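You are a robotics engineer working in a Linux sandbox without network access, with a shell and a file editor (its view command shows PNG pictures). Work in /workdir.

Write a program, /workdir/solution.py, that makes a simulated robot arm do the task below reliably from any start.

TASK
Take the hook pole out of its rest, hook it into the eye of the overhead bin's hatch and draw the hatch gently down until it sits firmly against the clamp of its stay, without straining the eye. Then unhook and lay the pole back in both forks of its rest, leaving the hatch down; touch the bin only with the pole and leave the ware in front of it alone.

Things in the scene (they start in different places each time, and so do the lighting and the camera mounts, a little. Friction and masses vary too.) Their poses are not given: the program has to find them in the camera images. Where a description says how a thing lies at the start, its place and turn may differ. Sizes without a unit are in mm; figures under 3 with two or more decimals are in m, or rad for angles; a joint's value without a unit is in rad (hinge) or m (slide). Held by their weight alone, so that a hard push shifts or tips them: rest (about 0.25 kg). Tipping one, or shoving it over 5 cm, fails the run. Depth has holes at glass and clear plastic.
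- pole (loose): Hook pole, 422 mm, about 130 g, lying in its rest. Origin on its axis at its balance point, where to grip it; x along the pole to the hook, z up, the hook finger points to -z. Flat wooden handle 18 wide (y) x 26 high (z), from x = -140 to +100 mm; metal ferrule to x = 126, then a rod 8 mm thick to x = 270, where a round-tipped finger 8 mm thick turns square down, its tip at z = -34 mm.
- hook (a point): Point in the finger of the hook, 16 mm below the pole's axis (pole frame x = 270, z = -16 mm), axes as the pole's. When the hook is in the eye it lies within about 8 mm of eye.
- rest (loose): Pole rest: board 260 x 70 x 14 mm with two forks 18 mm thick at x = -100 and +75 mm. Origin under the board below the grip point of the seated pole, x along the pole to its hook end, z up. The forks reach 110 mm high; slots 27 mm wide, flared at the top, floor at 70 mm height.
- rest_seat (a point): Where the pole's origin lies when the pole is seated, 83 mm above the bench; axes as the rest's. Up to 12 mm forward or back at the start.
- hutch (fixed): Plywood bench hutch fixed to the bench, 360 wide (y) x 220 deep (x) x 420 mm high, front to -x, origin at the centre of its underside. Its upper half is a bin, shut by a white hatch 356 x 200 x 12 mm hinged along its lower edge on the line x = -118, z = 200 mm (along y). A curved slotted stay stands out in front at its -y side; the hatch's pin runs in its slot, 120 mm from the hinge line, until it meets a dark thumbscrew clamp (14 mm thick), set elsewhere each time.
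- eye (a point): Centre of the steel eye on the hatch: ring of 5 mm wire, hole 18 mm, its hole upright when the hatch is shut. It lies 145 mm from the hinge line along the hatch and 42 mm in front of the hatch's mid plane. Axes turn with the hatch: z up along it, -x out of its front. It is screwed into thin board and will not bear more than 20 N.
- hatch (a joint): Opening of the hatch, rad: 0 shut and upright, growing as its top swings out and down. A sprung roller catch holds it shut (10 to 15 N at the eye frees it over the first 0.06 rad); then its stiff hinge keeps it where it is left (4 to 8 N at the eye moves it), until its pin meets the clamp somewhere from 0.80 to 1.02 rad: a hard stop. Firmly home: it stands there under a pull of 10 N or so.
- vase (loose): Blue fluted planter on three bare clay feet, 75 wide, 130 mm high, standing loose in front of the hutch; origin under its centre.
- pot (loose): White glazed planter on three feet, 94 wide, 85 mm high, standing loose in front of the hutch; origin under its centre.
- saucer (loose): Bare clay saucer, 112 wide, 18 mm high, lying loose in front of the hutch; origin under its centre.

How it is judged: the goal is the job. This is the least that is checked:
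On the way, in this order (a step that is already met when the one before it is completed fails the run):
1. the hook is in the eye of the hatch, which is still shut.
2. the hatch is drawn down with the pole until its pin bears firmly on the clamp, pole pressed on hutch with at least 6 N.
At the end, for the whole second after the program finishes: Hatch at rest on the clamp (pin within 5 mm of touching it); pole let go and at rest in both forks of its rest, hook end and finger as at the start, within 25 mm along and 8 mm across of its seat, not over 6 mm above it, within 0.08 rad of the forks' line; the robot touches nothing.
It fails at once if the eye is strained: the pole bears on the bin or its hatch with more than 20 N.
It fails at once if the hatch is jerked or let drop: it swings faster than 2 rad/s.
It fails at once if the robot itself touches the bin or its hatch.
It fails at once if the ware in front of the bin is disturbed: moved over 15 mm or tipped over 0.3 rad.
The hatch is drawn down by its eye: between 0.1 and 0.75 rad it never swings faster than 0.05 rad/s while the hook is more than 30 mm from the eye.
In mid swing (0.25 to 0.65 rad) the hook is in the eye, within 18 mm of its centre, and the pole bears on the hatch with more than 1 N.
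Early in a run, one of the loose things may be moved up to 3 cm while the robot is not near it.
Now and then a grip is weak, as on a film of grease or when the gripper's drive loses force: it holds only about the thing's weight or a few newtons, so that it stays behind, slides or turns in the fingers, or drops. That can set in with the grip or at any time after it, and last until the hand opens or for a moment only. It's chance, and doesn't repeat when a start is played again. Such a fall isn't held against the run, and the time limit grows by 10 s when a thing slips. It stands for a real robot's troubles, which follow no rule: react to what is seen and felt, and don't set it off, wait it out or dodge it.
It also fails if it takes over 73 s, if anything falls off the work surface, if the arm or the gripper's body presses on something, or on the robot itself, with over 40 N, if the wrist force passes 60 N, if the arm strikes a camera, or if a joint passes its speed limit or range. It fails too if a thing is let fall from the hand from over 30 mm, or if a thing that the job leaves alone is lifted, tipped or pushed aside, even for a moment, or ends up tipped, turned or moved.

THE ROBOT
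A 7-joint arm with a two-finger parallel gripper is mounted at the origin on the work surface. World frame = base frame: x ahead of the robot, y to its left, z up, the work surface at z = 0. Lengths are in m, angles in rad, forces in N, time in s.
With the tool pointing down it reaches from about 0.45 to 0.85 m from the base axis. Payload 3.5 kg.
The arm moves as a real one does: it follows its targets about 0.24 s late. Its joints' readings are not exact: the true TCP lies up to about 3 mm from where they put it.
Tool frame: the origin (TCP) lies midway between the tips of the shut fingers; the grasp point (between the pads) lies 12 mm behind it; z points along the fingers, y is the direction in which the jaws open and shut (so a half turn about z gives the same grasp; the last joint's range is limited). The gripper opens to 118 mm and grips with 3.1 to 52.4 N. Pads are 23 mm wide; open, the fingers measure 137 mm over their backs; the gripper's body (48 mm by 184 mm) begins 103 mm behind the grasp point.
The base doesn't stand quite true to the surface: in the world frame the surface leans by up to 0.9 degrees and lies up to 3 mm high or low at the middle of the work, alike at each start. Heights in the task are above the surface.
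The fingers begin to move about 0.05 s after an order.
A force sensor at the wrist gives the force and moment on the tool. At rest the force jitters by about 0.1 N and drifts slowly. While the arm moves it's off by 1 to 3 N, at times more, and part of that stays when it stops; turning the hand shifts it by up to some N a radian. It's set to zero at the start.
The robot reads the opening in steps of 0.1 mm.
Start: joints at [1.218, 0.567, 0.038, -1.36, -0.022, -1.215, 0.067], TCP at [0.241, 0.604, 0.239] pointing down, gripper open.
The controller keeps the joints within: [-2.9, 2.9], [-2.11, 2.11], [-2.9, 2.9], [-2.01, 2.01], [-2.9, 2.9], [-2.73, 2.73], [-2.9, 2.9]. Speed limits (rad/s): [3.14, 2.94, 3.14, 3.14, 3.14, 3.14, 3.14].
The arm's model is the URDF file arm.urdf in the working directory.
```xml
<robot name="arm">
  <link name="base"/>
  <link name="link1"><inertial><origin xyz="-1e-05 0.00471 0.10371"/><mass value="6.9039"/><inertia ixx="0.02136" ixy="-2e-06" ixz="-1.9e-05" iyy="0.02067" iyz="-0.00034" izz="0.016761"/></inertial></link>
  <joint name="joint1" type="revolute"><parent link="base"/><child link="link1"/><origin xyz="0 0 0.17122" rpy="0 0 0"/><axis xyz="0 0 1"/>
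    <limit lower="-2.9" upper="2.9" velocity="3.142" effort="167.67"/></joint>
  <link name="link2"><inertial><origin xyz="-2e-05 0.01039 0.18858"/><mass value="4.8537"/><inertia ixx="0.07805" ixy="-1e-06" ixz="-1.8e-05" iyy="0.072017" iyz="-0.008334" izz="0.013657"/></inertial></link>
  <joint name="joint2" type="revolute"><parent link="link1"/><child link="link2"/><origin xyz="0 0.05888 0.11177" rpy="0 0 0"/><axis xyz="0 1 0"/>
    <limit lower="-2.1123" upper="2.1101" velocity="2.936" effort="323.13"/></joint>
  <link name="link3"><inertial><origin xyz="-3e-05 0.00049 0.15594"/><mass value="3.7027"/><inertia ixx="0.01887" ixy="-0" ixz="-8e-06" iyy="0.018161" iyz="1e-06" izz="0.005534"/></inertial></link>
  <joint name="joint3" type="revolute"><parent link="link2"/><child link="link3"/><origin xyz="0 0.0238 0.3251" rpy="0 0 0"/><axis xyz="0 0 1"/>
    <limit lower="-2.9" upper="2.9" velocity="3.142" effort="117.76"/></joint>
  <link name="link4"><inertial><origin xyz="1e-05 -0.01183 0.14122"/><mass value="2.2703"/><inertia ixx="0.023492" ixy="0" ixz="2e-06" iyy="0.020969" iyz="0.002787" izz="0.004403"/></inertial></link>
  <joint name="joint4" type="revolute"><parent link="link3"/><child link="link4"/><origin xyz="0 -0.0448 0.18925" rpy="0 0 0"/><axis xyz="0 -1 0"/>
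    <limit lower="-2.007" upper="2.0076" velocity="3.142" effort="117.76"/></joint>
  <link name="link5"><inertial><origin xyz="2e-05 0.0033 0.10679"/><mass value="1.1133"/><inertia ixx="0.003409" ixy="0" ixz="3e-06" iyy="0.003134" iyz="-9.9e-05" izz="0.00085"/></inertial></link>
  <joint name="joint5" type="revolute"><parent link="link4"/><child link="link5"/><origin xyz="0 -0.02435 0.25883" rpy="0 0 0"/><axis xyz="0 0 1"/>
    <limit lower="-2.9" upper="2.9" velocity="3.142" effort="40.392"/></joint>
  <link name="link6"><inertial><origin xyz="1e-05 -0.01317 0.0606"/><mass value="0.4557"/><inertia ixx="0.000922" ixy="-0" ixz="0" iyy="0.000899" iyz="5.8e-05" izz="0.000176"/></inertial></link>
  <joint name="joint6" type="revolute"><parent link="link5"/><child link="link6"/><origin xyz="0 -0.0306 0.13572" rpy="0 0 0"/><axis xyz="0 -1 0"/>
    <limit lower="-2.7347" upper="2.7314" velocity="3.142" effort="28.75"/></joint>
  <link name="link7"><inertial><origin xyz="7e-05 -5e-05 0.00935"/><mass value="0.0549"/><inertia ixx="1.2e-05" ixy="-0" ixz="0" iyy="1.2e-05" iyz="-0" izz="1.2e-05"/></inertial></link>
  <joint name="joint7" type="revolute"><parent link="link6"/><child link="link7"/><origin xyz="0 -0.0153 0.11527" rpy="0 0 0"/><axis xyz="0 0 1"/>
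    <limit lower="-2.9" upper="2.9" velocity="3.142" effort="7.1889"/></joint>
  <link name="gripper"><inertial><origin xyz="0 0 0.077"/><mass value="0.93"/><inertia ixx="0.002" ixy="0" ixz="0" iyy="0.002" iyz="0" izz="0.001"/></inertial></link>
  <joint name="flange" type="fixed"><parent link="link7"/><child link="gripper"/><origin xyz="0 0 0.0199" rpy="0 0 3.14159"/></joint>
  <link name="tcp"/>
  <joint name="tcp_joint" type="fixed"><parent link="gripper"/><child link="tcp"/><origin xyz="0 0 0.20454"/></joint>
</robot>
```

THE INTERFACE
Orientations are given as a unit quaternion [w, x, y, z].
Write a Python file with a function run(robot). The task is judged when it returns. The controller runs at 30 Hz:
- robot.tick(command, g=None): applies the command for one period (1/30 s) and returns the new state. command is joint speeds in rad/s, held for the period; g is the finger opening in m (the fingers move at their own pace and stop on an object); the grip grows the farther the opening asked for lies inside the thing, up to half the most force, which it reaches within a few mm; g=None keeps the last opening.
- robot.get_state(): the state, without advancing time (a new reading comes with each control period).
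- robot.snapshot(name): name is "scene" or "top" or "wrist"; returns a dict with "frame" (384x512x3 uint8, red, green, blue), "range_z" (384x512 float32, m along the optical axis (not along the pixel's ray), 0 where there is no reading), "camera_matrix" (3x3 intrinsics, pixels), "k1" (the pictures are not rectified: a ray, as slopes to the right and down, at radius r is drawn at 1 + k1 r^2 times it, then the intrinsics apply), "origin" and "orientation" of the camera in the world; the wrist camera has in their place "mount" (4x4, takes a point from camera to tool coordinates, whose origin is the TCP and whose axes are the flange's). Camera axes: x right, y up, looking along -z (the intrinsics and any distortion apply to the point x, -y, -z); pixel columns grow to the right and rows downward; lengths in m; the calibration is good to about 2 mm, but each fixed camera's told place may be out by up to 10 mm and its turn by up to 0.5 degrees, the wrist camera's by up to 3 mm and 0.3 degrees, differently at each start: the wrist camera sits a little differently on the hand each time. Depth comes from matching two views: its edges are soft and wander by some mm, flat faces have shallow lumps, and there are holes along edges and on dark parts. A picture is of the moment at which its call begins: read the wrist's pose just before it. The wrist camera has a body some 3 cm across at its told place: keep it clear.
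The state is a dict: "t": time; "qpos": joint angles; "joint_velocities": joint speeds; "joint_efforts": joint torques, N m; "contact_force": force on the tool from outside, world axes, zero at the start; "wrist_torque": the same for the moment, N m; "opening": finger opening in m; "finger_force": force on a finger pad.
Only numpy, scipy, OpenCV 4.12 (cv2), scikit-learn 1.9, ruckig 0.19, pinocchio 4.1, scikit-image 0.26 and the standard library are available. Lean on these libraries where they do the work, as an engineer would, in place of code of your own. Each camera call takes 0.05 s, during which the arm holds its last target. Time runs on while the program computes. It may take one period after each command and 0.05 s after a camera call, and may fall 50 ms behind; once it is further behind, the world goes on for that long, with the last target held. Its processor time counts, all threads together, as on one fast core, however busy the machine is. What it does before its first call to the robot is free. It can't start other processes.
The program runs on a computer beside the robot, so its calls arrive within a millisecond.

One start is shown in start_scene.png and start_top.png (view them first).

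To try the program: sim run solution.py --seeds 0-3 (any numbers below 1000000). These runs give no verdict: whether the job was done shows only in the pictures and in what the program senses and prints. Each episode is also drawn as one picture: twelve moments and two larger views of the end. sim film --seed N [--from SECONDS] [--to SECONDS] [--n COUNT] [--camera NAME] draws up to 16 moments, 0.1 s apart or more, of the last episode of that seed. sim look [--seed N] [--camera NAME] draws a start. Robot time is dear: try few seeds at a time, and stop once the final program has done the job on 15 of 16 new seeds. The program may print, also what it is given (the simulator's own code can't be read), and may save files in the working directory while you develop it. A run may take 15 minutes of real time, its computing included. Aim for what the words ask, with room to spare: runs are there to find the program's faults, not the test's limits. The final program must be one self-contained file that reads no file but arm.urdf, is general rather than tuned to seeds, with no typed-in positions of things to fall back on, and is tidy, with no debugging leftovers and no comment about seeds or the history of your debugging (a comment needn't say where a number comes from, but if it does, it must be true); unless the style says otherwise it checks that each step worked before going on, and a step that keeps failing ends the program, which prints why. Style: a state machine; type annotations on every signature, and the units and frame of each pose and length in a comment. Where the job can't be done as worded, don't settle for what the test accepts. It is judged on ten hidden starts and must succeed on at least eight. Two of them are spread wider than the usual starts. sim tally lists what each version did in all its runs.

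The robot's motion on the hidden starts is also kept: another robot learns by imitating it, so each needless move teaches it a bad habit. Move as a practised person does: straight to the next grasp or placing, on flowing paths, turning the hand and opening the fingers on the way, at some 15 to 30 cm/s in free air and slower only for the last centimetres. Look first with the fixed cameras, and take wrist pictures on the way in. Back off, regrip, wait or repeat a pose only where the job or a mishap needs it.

View /workdir/start_scene.png

View /workdir/start_top.png

```bash
cd /workdir; ls -la; sim --help; sim run --help; sim look --help; sim film --help; nproc; python3 -V; python3 -c "import matplotlib"
```

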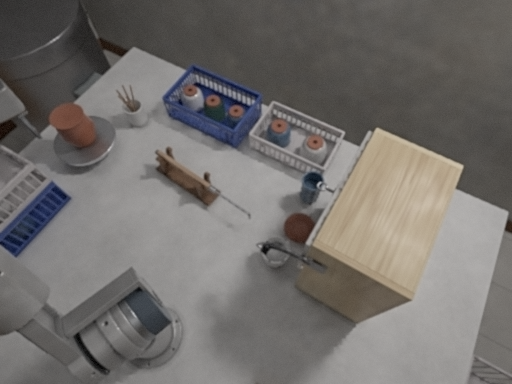

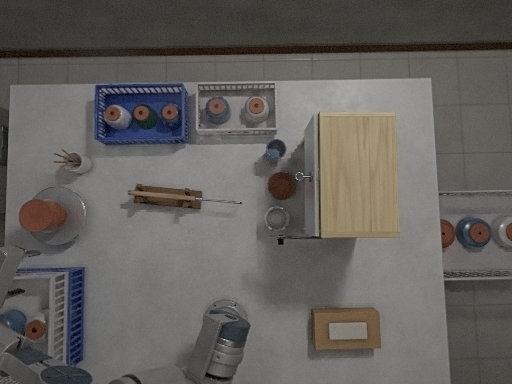

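```text
total 520
drwxr-xr-x  3 agent agent   4096 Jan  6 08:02 .
drwxr-xr-x 23 root  root    4096 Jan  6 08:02 ..
-rw-r--r--  1 agent agent   3471 Jan  1  1970 arm.urdf
drwxr-xr-x  2 agent agent   4096 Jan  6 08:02 pics
-rw-r--r--  1 agent agent 248664 Jan  1  1970 start_scene.png
-rw-r--r--  1 agent agent 264329 Jan  1  1970 start_top.png
usage: sim [-h] {run,look,film,tally} ...

positional arguments:
  {run,look,film,tally}

options:
  -h, --help            show this help message and exit
usage: sim run [-h] [--seeds SEEDS] [--film] program

positional arguments:
  program

options:
  -h, --help     show this help message and exit
  --seeds SEEDS
  --film
usage: sim look [-h] [--seed SEED] [--camera CAMERA]

options:
  -h, --help       show this help message and exit
  --seed SEED
  --camera CAMERA
usage: sim film [-h] [--seed SEED] [--from START] [--to STOP] [--n N]
                [--camera CAMERA]

options:
  -h, --help       show this help message and exit
  --seed SEED
  --from START
  --to STOP
  --n N
  --camera CAMERA
4
Python 3.13.15
Traceback (most recent call last):
  File "<string>", line 1, in <module>
    import matplotlib
ModuleNotFoundError: No module named 'matplotlib'
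```

```bash
cd /workdir; cat arm.urdf | head -5; ls pics; for s in 1 2 3 4; do sim look --seed $s --camera top; done; sim look --seed 1 --camera wrist; sim look --seed 1; ls pics; sim tally
```

```text
<robot name="arm">
  <link name="base"/>
  <link name="link1"><inertial><origin xyz="-1e-05 0.00471 0.10371"/><mass value="6.9039"/><inertia ixx="0.02136" ixy="-2e-06" ixz="-1.9e-05" iyy="0.02067" iyz="-0.00034" izz="0.016761"/></inertial></link>
  <joint name="joint1" type="revolute"><parent link="base"/><child link="link1"/><origin xyz="0 0 0.17122" rpy="0 0 0"/><axis xyz="0 0 1"/>
    <limit lower="-2.9" upper="2.9" velocity="3.142" effort="167.67"/></joint>
picture: /workdir/pics/look_1.png
picture: /workdir/pics/look_2.png
picture: /workdir/pics/look_3.png
picture: /workdir/pics/look_4.png
picture: /workdir/pics/look_5.png
picture: /workdir/pics/look_6.png
look_1.png
look_2.png
look_3.png
look_4.png
look_5.png
look_6.png
no runs yet
```

```bash
cd /workdir; python3 -c "
import cv2,numpy as np
im=[cv2.imread(f'pics/look_{i}.png') for i in range(1,7)]
print([i.shape for i in im])
im=[cv2.resize(i,(640,480)) for i in im]
cv2.imwrite('m.png',np.vstack([np.hstack(im[:3]),np.hstack(im[3:])]))"
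```

View /workdir/m.png

```text
[(384, 512, 3), (384, 512, 3), (384, 512, 3), (384, 512, 3), (384, 512, 3), (384, 512, 3)]
```

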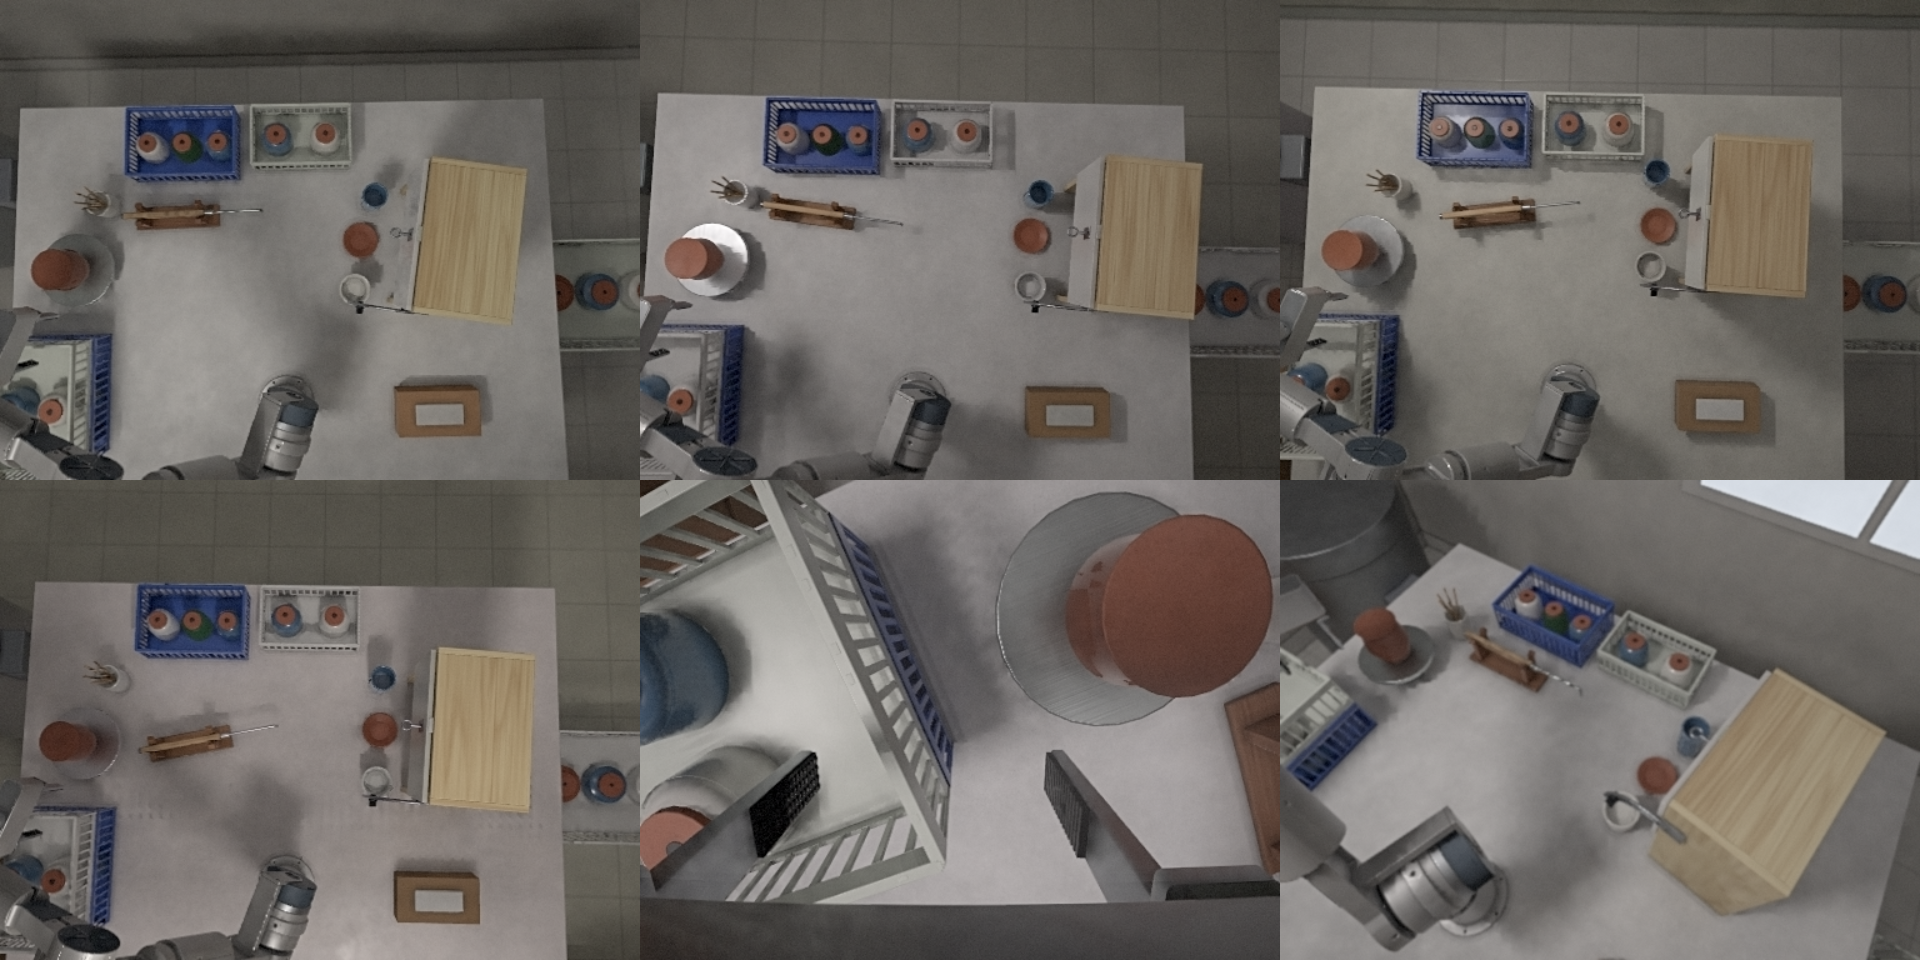

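```bash
cd /workdir; mkdir -p d; cat > cap.py <<'E'
import pickle,time,numpy as np
def run(robot):
    s=robot.get_state()
    d={n:robot.snapshot(n) for n in ("top","scene","wrist")}
    d['s']=s
    pickle.dump(d,open(f'd/start_{time.time():.3f}.pkl','wb'))
    np.set_printoptions(precision=4,suppress=True)
    print(s)
    for n in ("top","scene","wrist"): print(n,{k:v for k,v in d[n].items() if k not in('frame','range_z')})
E
sim run cap.py --seeds 0-7 | head -120; ls d
```

```text
seed 0: ran (1.45 s)
  peaks (forces smoothed over 0.04 s; joint_speed as a share of its limit): {'wrist_N': 0.11, 'joint_speed': 0.0}
  printed:
    {'t': 0.0, 'qpos': array([ 1.2178,  0.5674,  0.0386, -1.3606, -0.022 , -1.2153,  0.067 ]), 'joint_velocities': array([-0.0009, -0.0003, -0.0005, -0.0001,  0.0009,  0.0022, -0.0001]), 'joint_efforts': array([  0.0344, -53.9775,  -1.556 ,  15.3963,  -0.5758,   0.0349,
             0.0233]), 'contact_force': array([0., 0., 0.]), 'wrist_torque': array([-0.0033, -0.0021, -0.0049]), 'finger_force': 0.0, 'opening': 0.117936}
    top {'camera_matrix': array([[374.7748,   0.    , 255.3134],
           [  0.    , 374.7748, 186.4703],
           [  0.    ,   0.    ,   1.    ]]), 'k1': 0.006616361852974675, 'origin': array([ 0.4059, -0.093 ,  1.456 ]), 'orientation': array([-0.7031, -0.0222,  0.0334,  0.7099])}
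    scene {'camera_matrix': array([[336.8343,   0.    , 263.1645],
           [  0.    , 336.8343, 192.765 ],
           [  0.    ,   0.    ,   1.    ]]), 'k1': 0.020115798146098755, 'origin': array([ 0.0683, -0.306 ,  1.1383]), 'orientation': array([ 0.8291,  0.1924, -0.1218, -0.5106])}
    wrist {'camera_matrix': array([[301.7966,   0.    , 256.7917],
           [  0.    , 301.7966, 188.3533],
           [  0.    ,   0.    ,   1.    ]]), 'k1': -0.056953599429222394, 'mount': array([[-0.001 ,  0.9687,  0.2482,  0.0742],
           [ 1.    ,  0.001 ,  0.0002,  0.0133],
           [-0.0001,  0.2482, -0.9687, -0.1841],
           [ 0.    ,  0.    ,  0.    ,  1.    ]])}
seed 1: ran (1.45 s)
  peaks (forces smoothed over 0.04 s; joint_speed as a share of its limit): {'wrist_N': 0.11, 'joint_speed': 0.0}
  printed:
    {'t': 0.0, 'qpos': array([ 1.2178,  0.5674,  0.0386, -1.3606, -0.022 , -1.2153,  0.067 ]), 'joint_velocities': array([-0.0008, -0.    ,  0.0012,  0.0006,  0.001 ,  0.0015,  0.0001]), 'joint_efforts': array([  0.0378, -53.9521,  -1.5439,  15.4265,  -0.5533,   0.0446,
             0.0229]), 'contact_force': array([0., 0., 0.]), 'wrist_torque': array([ 0.0048, -0.0111,  0.0033]), 'finger_force': 0.0, 'opening': 0.117936}
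    top {'camera_matrix': array([[374.7748,   0.    , 255.3134],
           [  0.    , 374.7748, 186.4703],
           [  0.    ,   0.    ,   1.    ]]), 'k1': 0.006616361852974675, 'origin': array([ 0.3835, -0.0807,  1.4738]), 'orientation': array([-0.6995, -0.0277,  0.0344,  0.7133])}
    scene {'camera_matrix': array([[336.8343,   0.    , 263.1645],
           [  0.    , 336.8343, 192.765 ],
           [  0.    ,   0.    ,   1.    ]]), 'k1': 0.020115798146098755, 'origin': array([ 0.0728, -0.3268,  1.0964]), 'orientation': array([ 0.8449,  0.2086, -0.1245, -0.4767])}
    wrist {'camera_matrix': array([[301.7966,   0.    , 256.7917],
           [  0.    , 301.7966, 188.3533],
           [  0.    ,   0.    ,   1.    ]]), 'k1': -0.056953599429222394, 'mount': array([[-0.001 ,  0.9687,  0.2482,  0.0742],
           [ 1.    ,  0.001 ,  0.0002,  0.0133],
           [-0.0001,  0.2482, -0.9687, -0.1841],
           [ 0.    ,  0.    ,  0.    ,  1.    ]])}
seed 2: ran (1.45 s)
  peaks (forces smoothed over 0.04 s; joint_speed as a share of its limit): {'wrist_N': 0.11, 'joint_speed': 0.0}
  printed:
    {'t': 0.0, 'qpos': array([ 1.2178,  0.5674,  0.0386, -1.3606, -0.022 , -1.2153,  0.067 ]), 'joint_velocities': array([ 0.0005,  0.0003,  0.0008, -0.0008,  0.0009,  0.0011, -0.0001]), 'joint_efforts': array([  0.0339, -53.9754,  -1.5817,  15.3961,  -0.5689,   0.0366,
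            -0.0041]), 'contact_force': array([0., 0., 0.]), 'wrist_torque': array([ 0.0012,  0.0064, -0.0035]), 'finger_force': 0.0, 'opening': 0.117936}
    top {'camera_matrix': array([[374.7748,   0.    , 255.3134],
           [  0.    , 374.7748, 186.4703],
           [  0.    ,   0.    ,   1.    ]]), 'k1': 0.006616361852974675, 'origin': array([ 0.3984, -0.0655,  1.4833]), 'orientation': array([ 0.7118,  0.0174, -0.043 , -0.7008])}
    scene {'camera_matrix': array([[336.8343,   0.    , 263.1645],
           [  0.    , 336.8343, 192.765 ],
           [  0.    ,   0.    ,   1.    ]]), 'k1': 0.020115798146098755, 'origin': array([ 0.0863, -0.2968,  1.12  ]), 'orientation': array([ 0.8137,  0.1919, -0.1213, -0.5351])}
    wrist {'camera_matrix': array([[301.7966,   0.    , 256.7917],
           [  0.    , 301.7966, 188.3533],
           [  0.    ,   0.    ,   1.    ]]), 'k1': -0.056953599429222394, 'mount': array([[-0.001 ,  0.9687,  0.2482,  0.0742],
           [ 1.    ,  0.001 ,  0.0002,  0.0133],
           [-0.0001,  0.2482, -0.9687, -0.1841],
           [ 0.    ,  0.    ,  0.    ,  1.    ]])}
seed 3: ran (1.45 s)
  peaks (forces smoothed over 0.04 s; joint_speed as a share of its limit): {'wrist_N': 0.11, 'joint_speed': 0.0}
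  printed:
    {'t': 0.0, 'qpos': array([ 1.2178,  0.5674,  0.0386, -1.3606, -0.022 , -1.2153,  0.067 ]), 'joint_velocities': array([ 0.    ,  0.0005,  0.0001, -0.0006,  0.0005,  0.0003, -0.0002]), 'joint_efforts': array([  0.0596, -53.9646,  -1.5685,  15.3729,  -0.5696,   0.0513,
             0.0282]), 'contact_force': array([0., 0., 0.]), 'wrist_torque': array([-0.0032, -0.0045, -0.0069]), 'finger_force': 0.0, 'opening': 0.117936}
    top {'camera_matrix': array([[374.7748,   0.    , 255.3134],
           [  0.    , 374.7748, 186.4703],
           [  0.    ,   0.    ,   1.    ]]), 'k1': 0.006616361852974675, 'origin': array([ 0.411 , -0.0821,  1.4836]), 'orientation': array([ 0.7152,  0.0169, -0.0226, -0.6984])}
    scene {'camera_matrix': array([[336.8343,   0.    , 263.1645],
           [  0.    , 336.8343, 192.765 ],
           [  0.    ,   0.    ,   1.    ]]), 'k1': 0.020115798146098755, 'origin': array([ 0.0868, -0.3114,  1.1218]), 'orientation': array([ 0.8331,  0.1917, -0.1237, -0.5038])}
    wrist {'camera_matrix': array([[301.7966,   0.    , 256.7917],
           [  0.    , 301.7966, 188.3533],
           [  0.    ,   0.    ,   1.    ]]), 'k1': -0.056953599429222394, 'mount': array([[-0.001 ,  0.9687,  0.2482,  0.0742],
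           [ 1.    ,  0.001 ,  0.0002,  0.0133],
           [-0.0001,  0.2482, -0.9687, -0.1841],
           [ 0.    ,  0.    ,  0.    ,  1.    ]])}
seed 4: ran (1.45 s)
  peaks (forces smoothed over 0.04 s; joint_speed as a share of its limit): {'wrist_N': 0.11, 'joint_speed': 0.0}
  printed:
    {'t': 0.0, 'qpos': array([ 1.2178,  0.5674,  0.0386, -1.3606, -0.022 , -1.2153,  0.067 ]), 'joint_velocities': array([-0.0003, -0.0004, -0.0001,  0.0001,  0.0008,  0.0007, -0.0002]), 'joint_efforts': array([  0.043 , -53.9959,  -1.5777,  15.4007,  -0.5811,   0.0699,
            -0.0102]), 'contact_force': array([0., 0., 0.]), 'wrist_torque': array([ 0.0127, -0.0091,  0.0137]), 'finger_force': 0.0, 'opening': 0.117936}
    top {'camera_matrix': array([[374.7748,   0.    , 255.3134],
           [  0.    , 374.7748, 186.4703],
           [  0.    ,   0.    ,   1.    ]]), 'k1': 0.006616361852974675, 'origin': array([ 0.3854, -0.0944,  1.4756]), 'orientation': array([ 0.7097,  0.0322, -0.0319, -0.7031])}
    scene {'camera_matrix': array([[336.8343,   0.    , 263.1645],
           [  0.    , 336.8343, 192.765 ],
           [  0.    ,   0.    ,   1.    ]]), 'k1': 0.020115798146098755, 'origin': array([ 0.084 , -0.2874,  1.1245]), 'orientation': array([ 0.838 ,  0.1905, -0.1157, -0.4981])}
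    wrist {'camera_matrix': array([[301.7966,   0.    , 256.7917],
           [  0.    , 301.7966, 188.3533],
           [  0.    ,   0.    ,   1.    ]]), 'k1': -0.056953599429222394, 'mount': array([[-0.001 ,  0.9687,  0.2482,  0.0742],
           [ 1.    ,  0.001 ,  0.0002,  0.0133],
           [-0.0001,  0.2482, -0.9687, -0.1841],
           [ 0.    ,  0.    ,  0.    ,  1.    ]])}
seed 5: ran (1.45 s)
  peaks (forces smoothed over 0.04 s; joint_speed as a share of its limit): {'wrist_N': 0.11, 'joint_speed': 0.0}
  printed:
    {'t': 0.0, 'qpos': array([ 1.2178,  0.5674,  0.0386, -1.3606, -0.022 , -1.2153,  0.067 ]), 'joint_velocities': array([-0.0005, -0.0008,  0.0005, -0.0002,  0.0009, -0.0002, -0.0007]), 'joint_efforts': array([  0.0536, -54.002 ,  -1.5545,  15.3613,  -0.5856,   0.0303,
             0.0336]), 'contact_force': array([0., 0., 0.]), 'wrist_torque': array([-0.0011,  0.0029,  0.0046]), 'finger_force': 0.0, 'opening': 0.117936}
    top {'camera_matrix': array([[374.7748,   0.    , 255.3134],
           [  0.    , 374.7748, 186.4703],
           [  0.    ,   0.    ,   1.    ]]), 'k1': 0.006616361852974675, 'origin': array([ 0.3955, -0.0703,  1.4641]), 'orientation': array([-0.7002, -0.0158,  0.0374,  0.7128])}
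    scene {'camera_matrix': array([[336.8343,   0.    , 263.1645],
           [  0.    , 336.8343, 192.765 ],
           [  0.    ,   0.    ,   1.    ]]), 'k1': 0.020115798146098755, 'origin': array([ 0.0765, -0.3159,  1.1227]), 'orientation': array([ 0.8361,  0.2008, -0.1329, -0.4929])}
    wrist {'camera_matrix': array([[301.7966,   0.    , 256.7917],
           [  0.    , 301.7966, 188.3533],
           [  0.    ,   0.    ,   1.    ]]), 'k1': -0.056953599429222394, 'mount': array([[-0.001 ,  0.9687,  0.2482,  0.0742],
           [ 1.    ,  0.001 ,  0.0002,  0.0133],
           [-0.0001,  0.2482, -0.9687, -0.1841],
           [ 0.    ,  0.    ,  0.    ,  1.    ]])}
seed 6: ran (1.45 s)
  peaks (forces smoothed over 0.04 s; joint_speed as a share of its limit): {'wrist_N': 0.11, 'joint_speed': 0.0}
  printed:
    {'t': 0.0, 'qpos': array([ 1.2178,  0.5674,  0.0386, -1.3606, -0.022 , -1.2153,  0.067 ]), 'joint_velocities': array([ 0.    , -0.0004, -0.    ,  0.0001,  0.0007,  0.0006, -0.0002]), 'joint_efforts': array([  0.0645, -53.9535,  -1.555 ,  15.4009,  -0.5968,   0.0496,
             0.0052]), 'contact_force': array([0., 0., 0.]), 'wrist_torque': array([0.0056, 0.002 , 0.0026]), 'finger_force': 0.0, 'opening': 0.117936}
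    top {'camera_matrix': array([[374.7748,   0.    , 255.3134],
           [  0.    , 374.7748, 186.4703],
           [  0.    ,   0.    ,   1.    ]]), 'k1': 0.006616361852974675, 'origin': array([ 0.4209, -0.0952,  1.4697]), 'orientation': array([ 0.7119,  0.0166, -0.0297, -0.7014])}
    scene {'camera_matrix': array([[336.8343,   0.    , 263.1645],
           [  0.    , 336.8343, 192.765 ],
           [  0.    ,   0.    ,   1.    ]]), 'k1': 0.020115798146098755, 'origin': array([ 0.0709, -0.3085,  1.1303]), 'orientation': array([ 0.8405,  0.2013, -0.1251, -0.4872])}
    wrist {'camera_matrix': array([[301.7966,   0.    , 256.7917],
           [  0.    , 301.7966, 188.3533],
           [  0.    ,   0.    ,   1.    ]]), 'k1': -0.056953599429222394, 'mount': array([[-0.001 ,  0.9687,  0.2482,  0.0742],
           [ 1.    ,  0.001 ,  0.0002,  0.0133],
           [-0.0001,  0.2482, -0.9687, -0.1841],
           [ 0.    ,  0.    ,  0.    ,  1.    ]])}
seed 7: ran (1.45 s)
start_1799222592.280.pkl
start_1799222592.399.pkl
start_1799222592.421.pkl
start_1799222593.944.pkl
start_1799222596.759.pkl
start_1799222598.178.pkl
start_1799222598.190.pkl
start_1799222599.243.pkl
```

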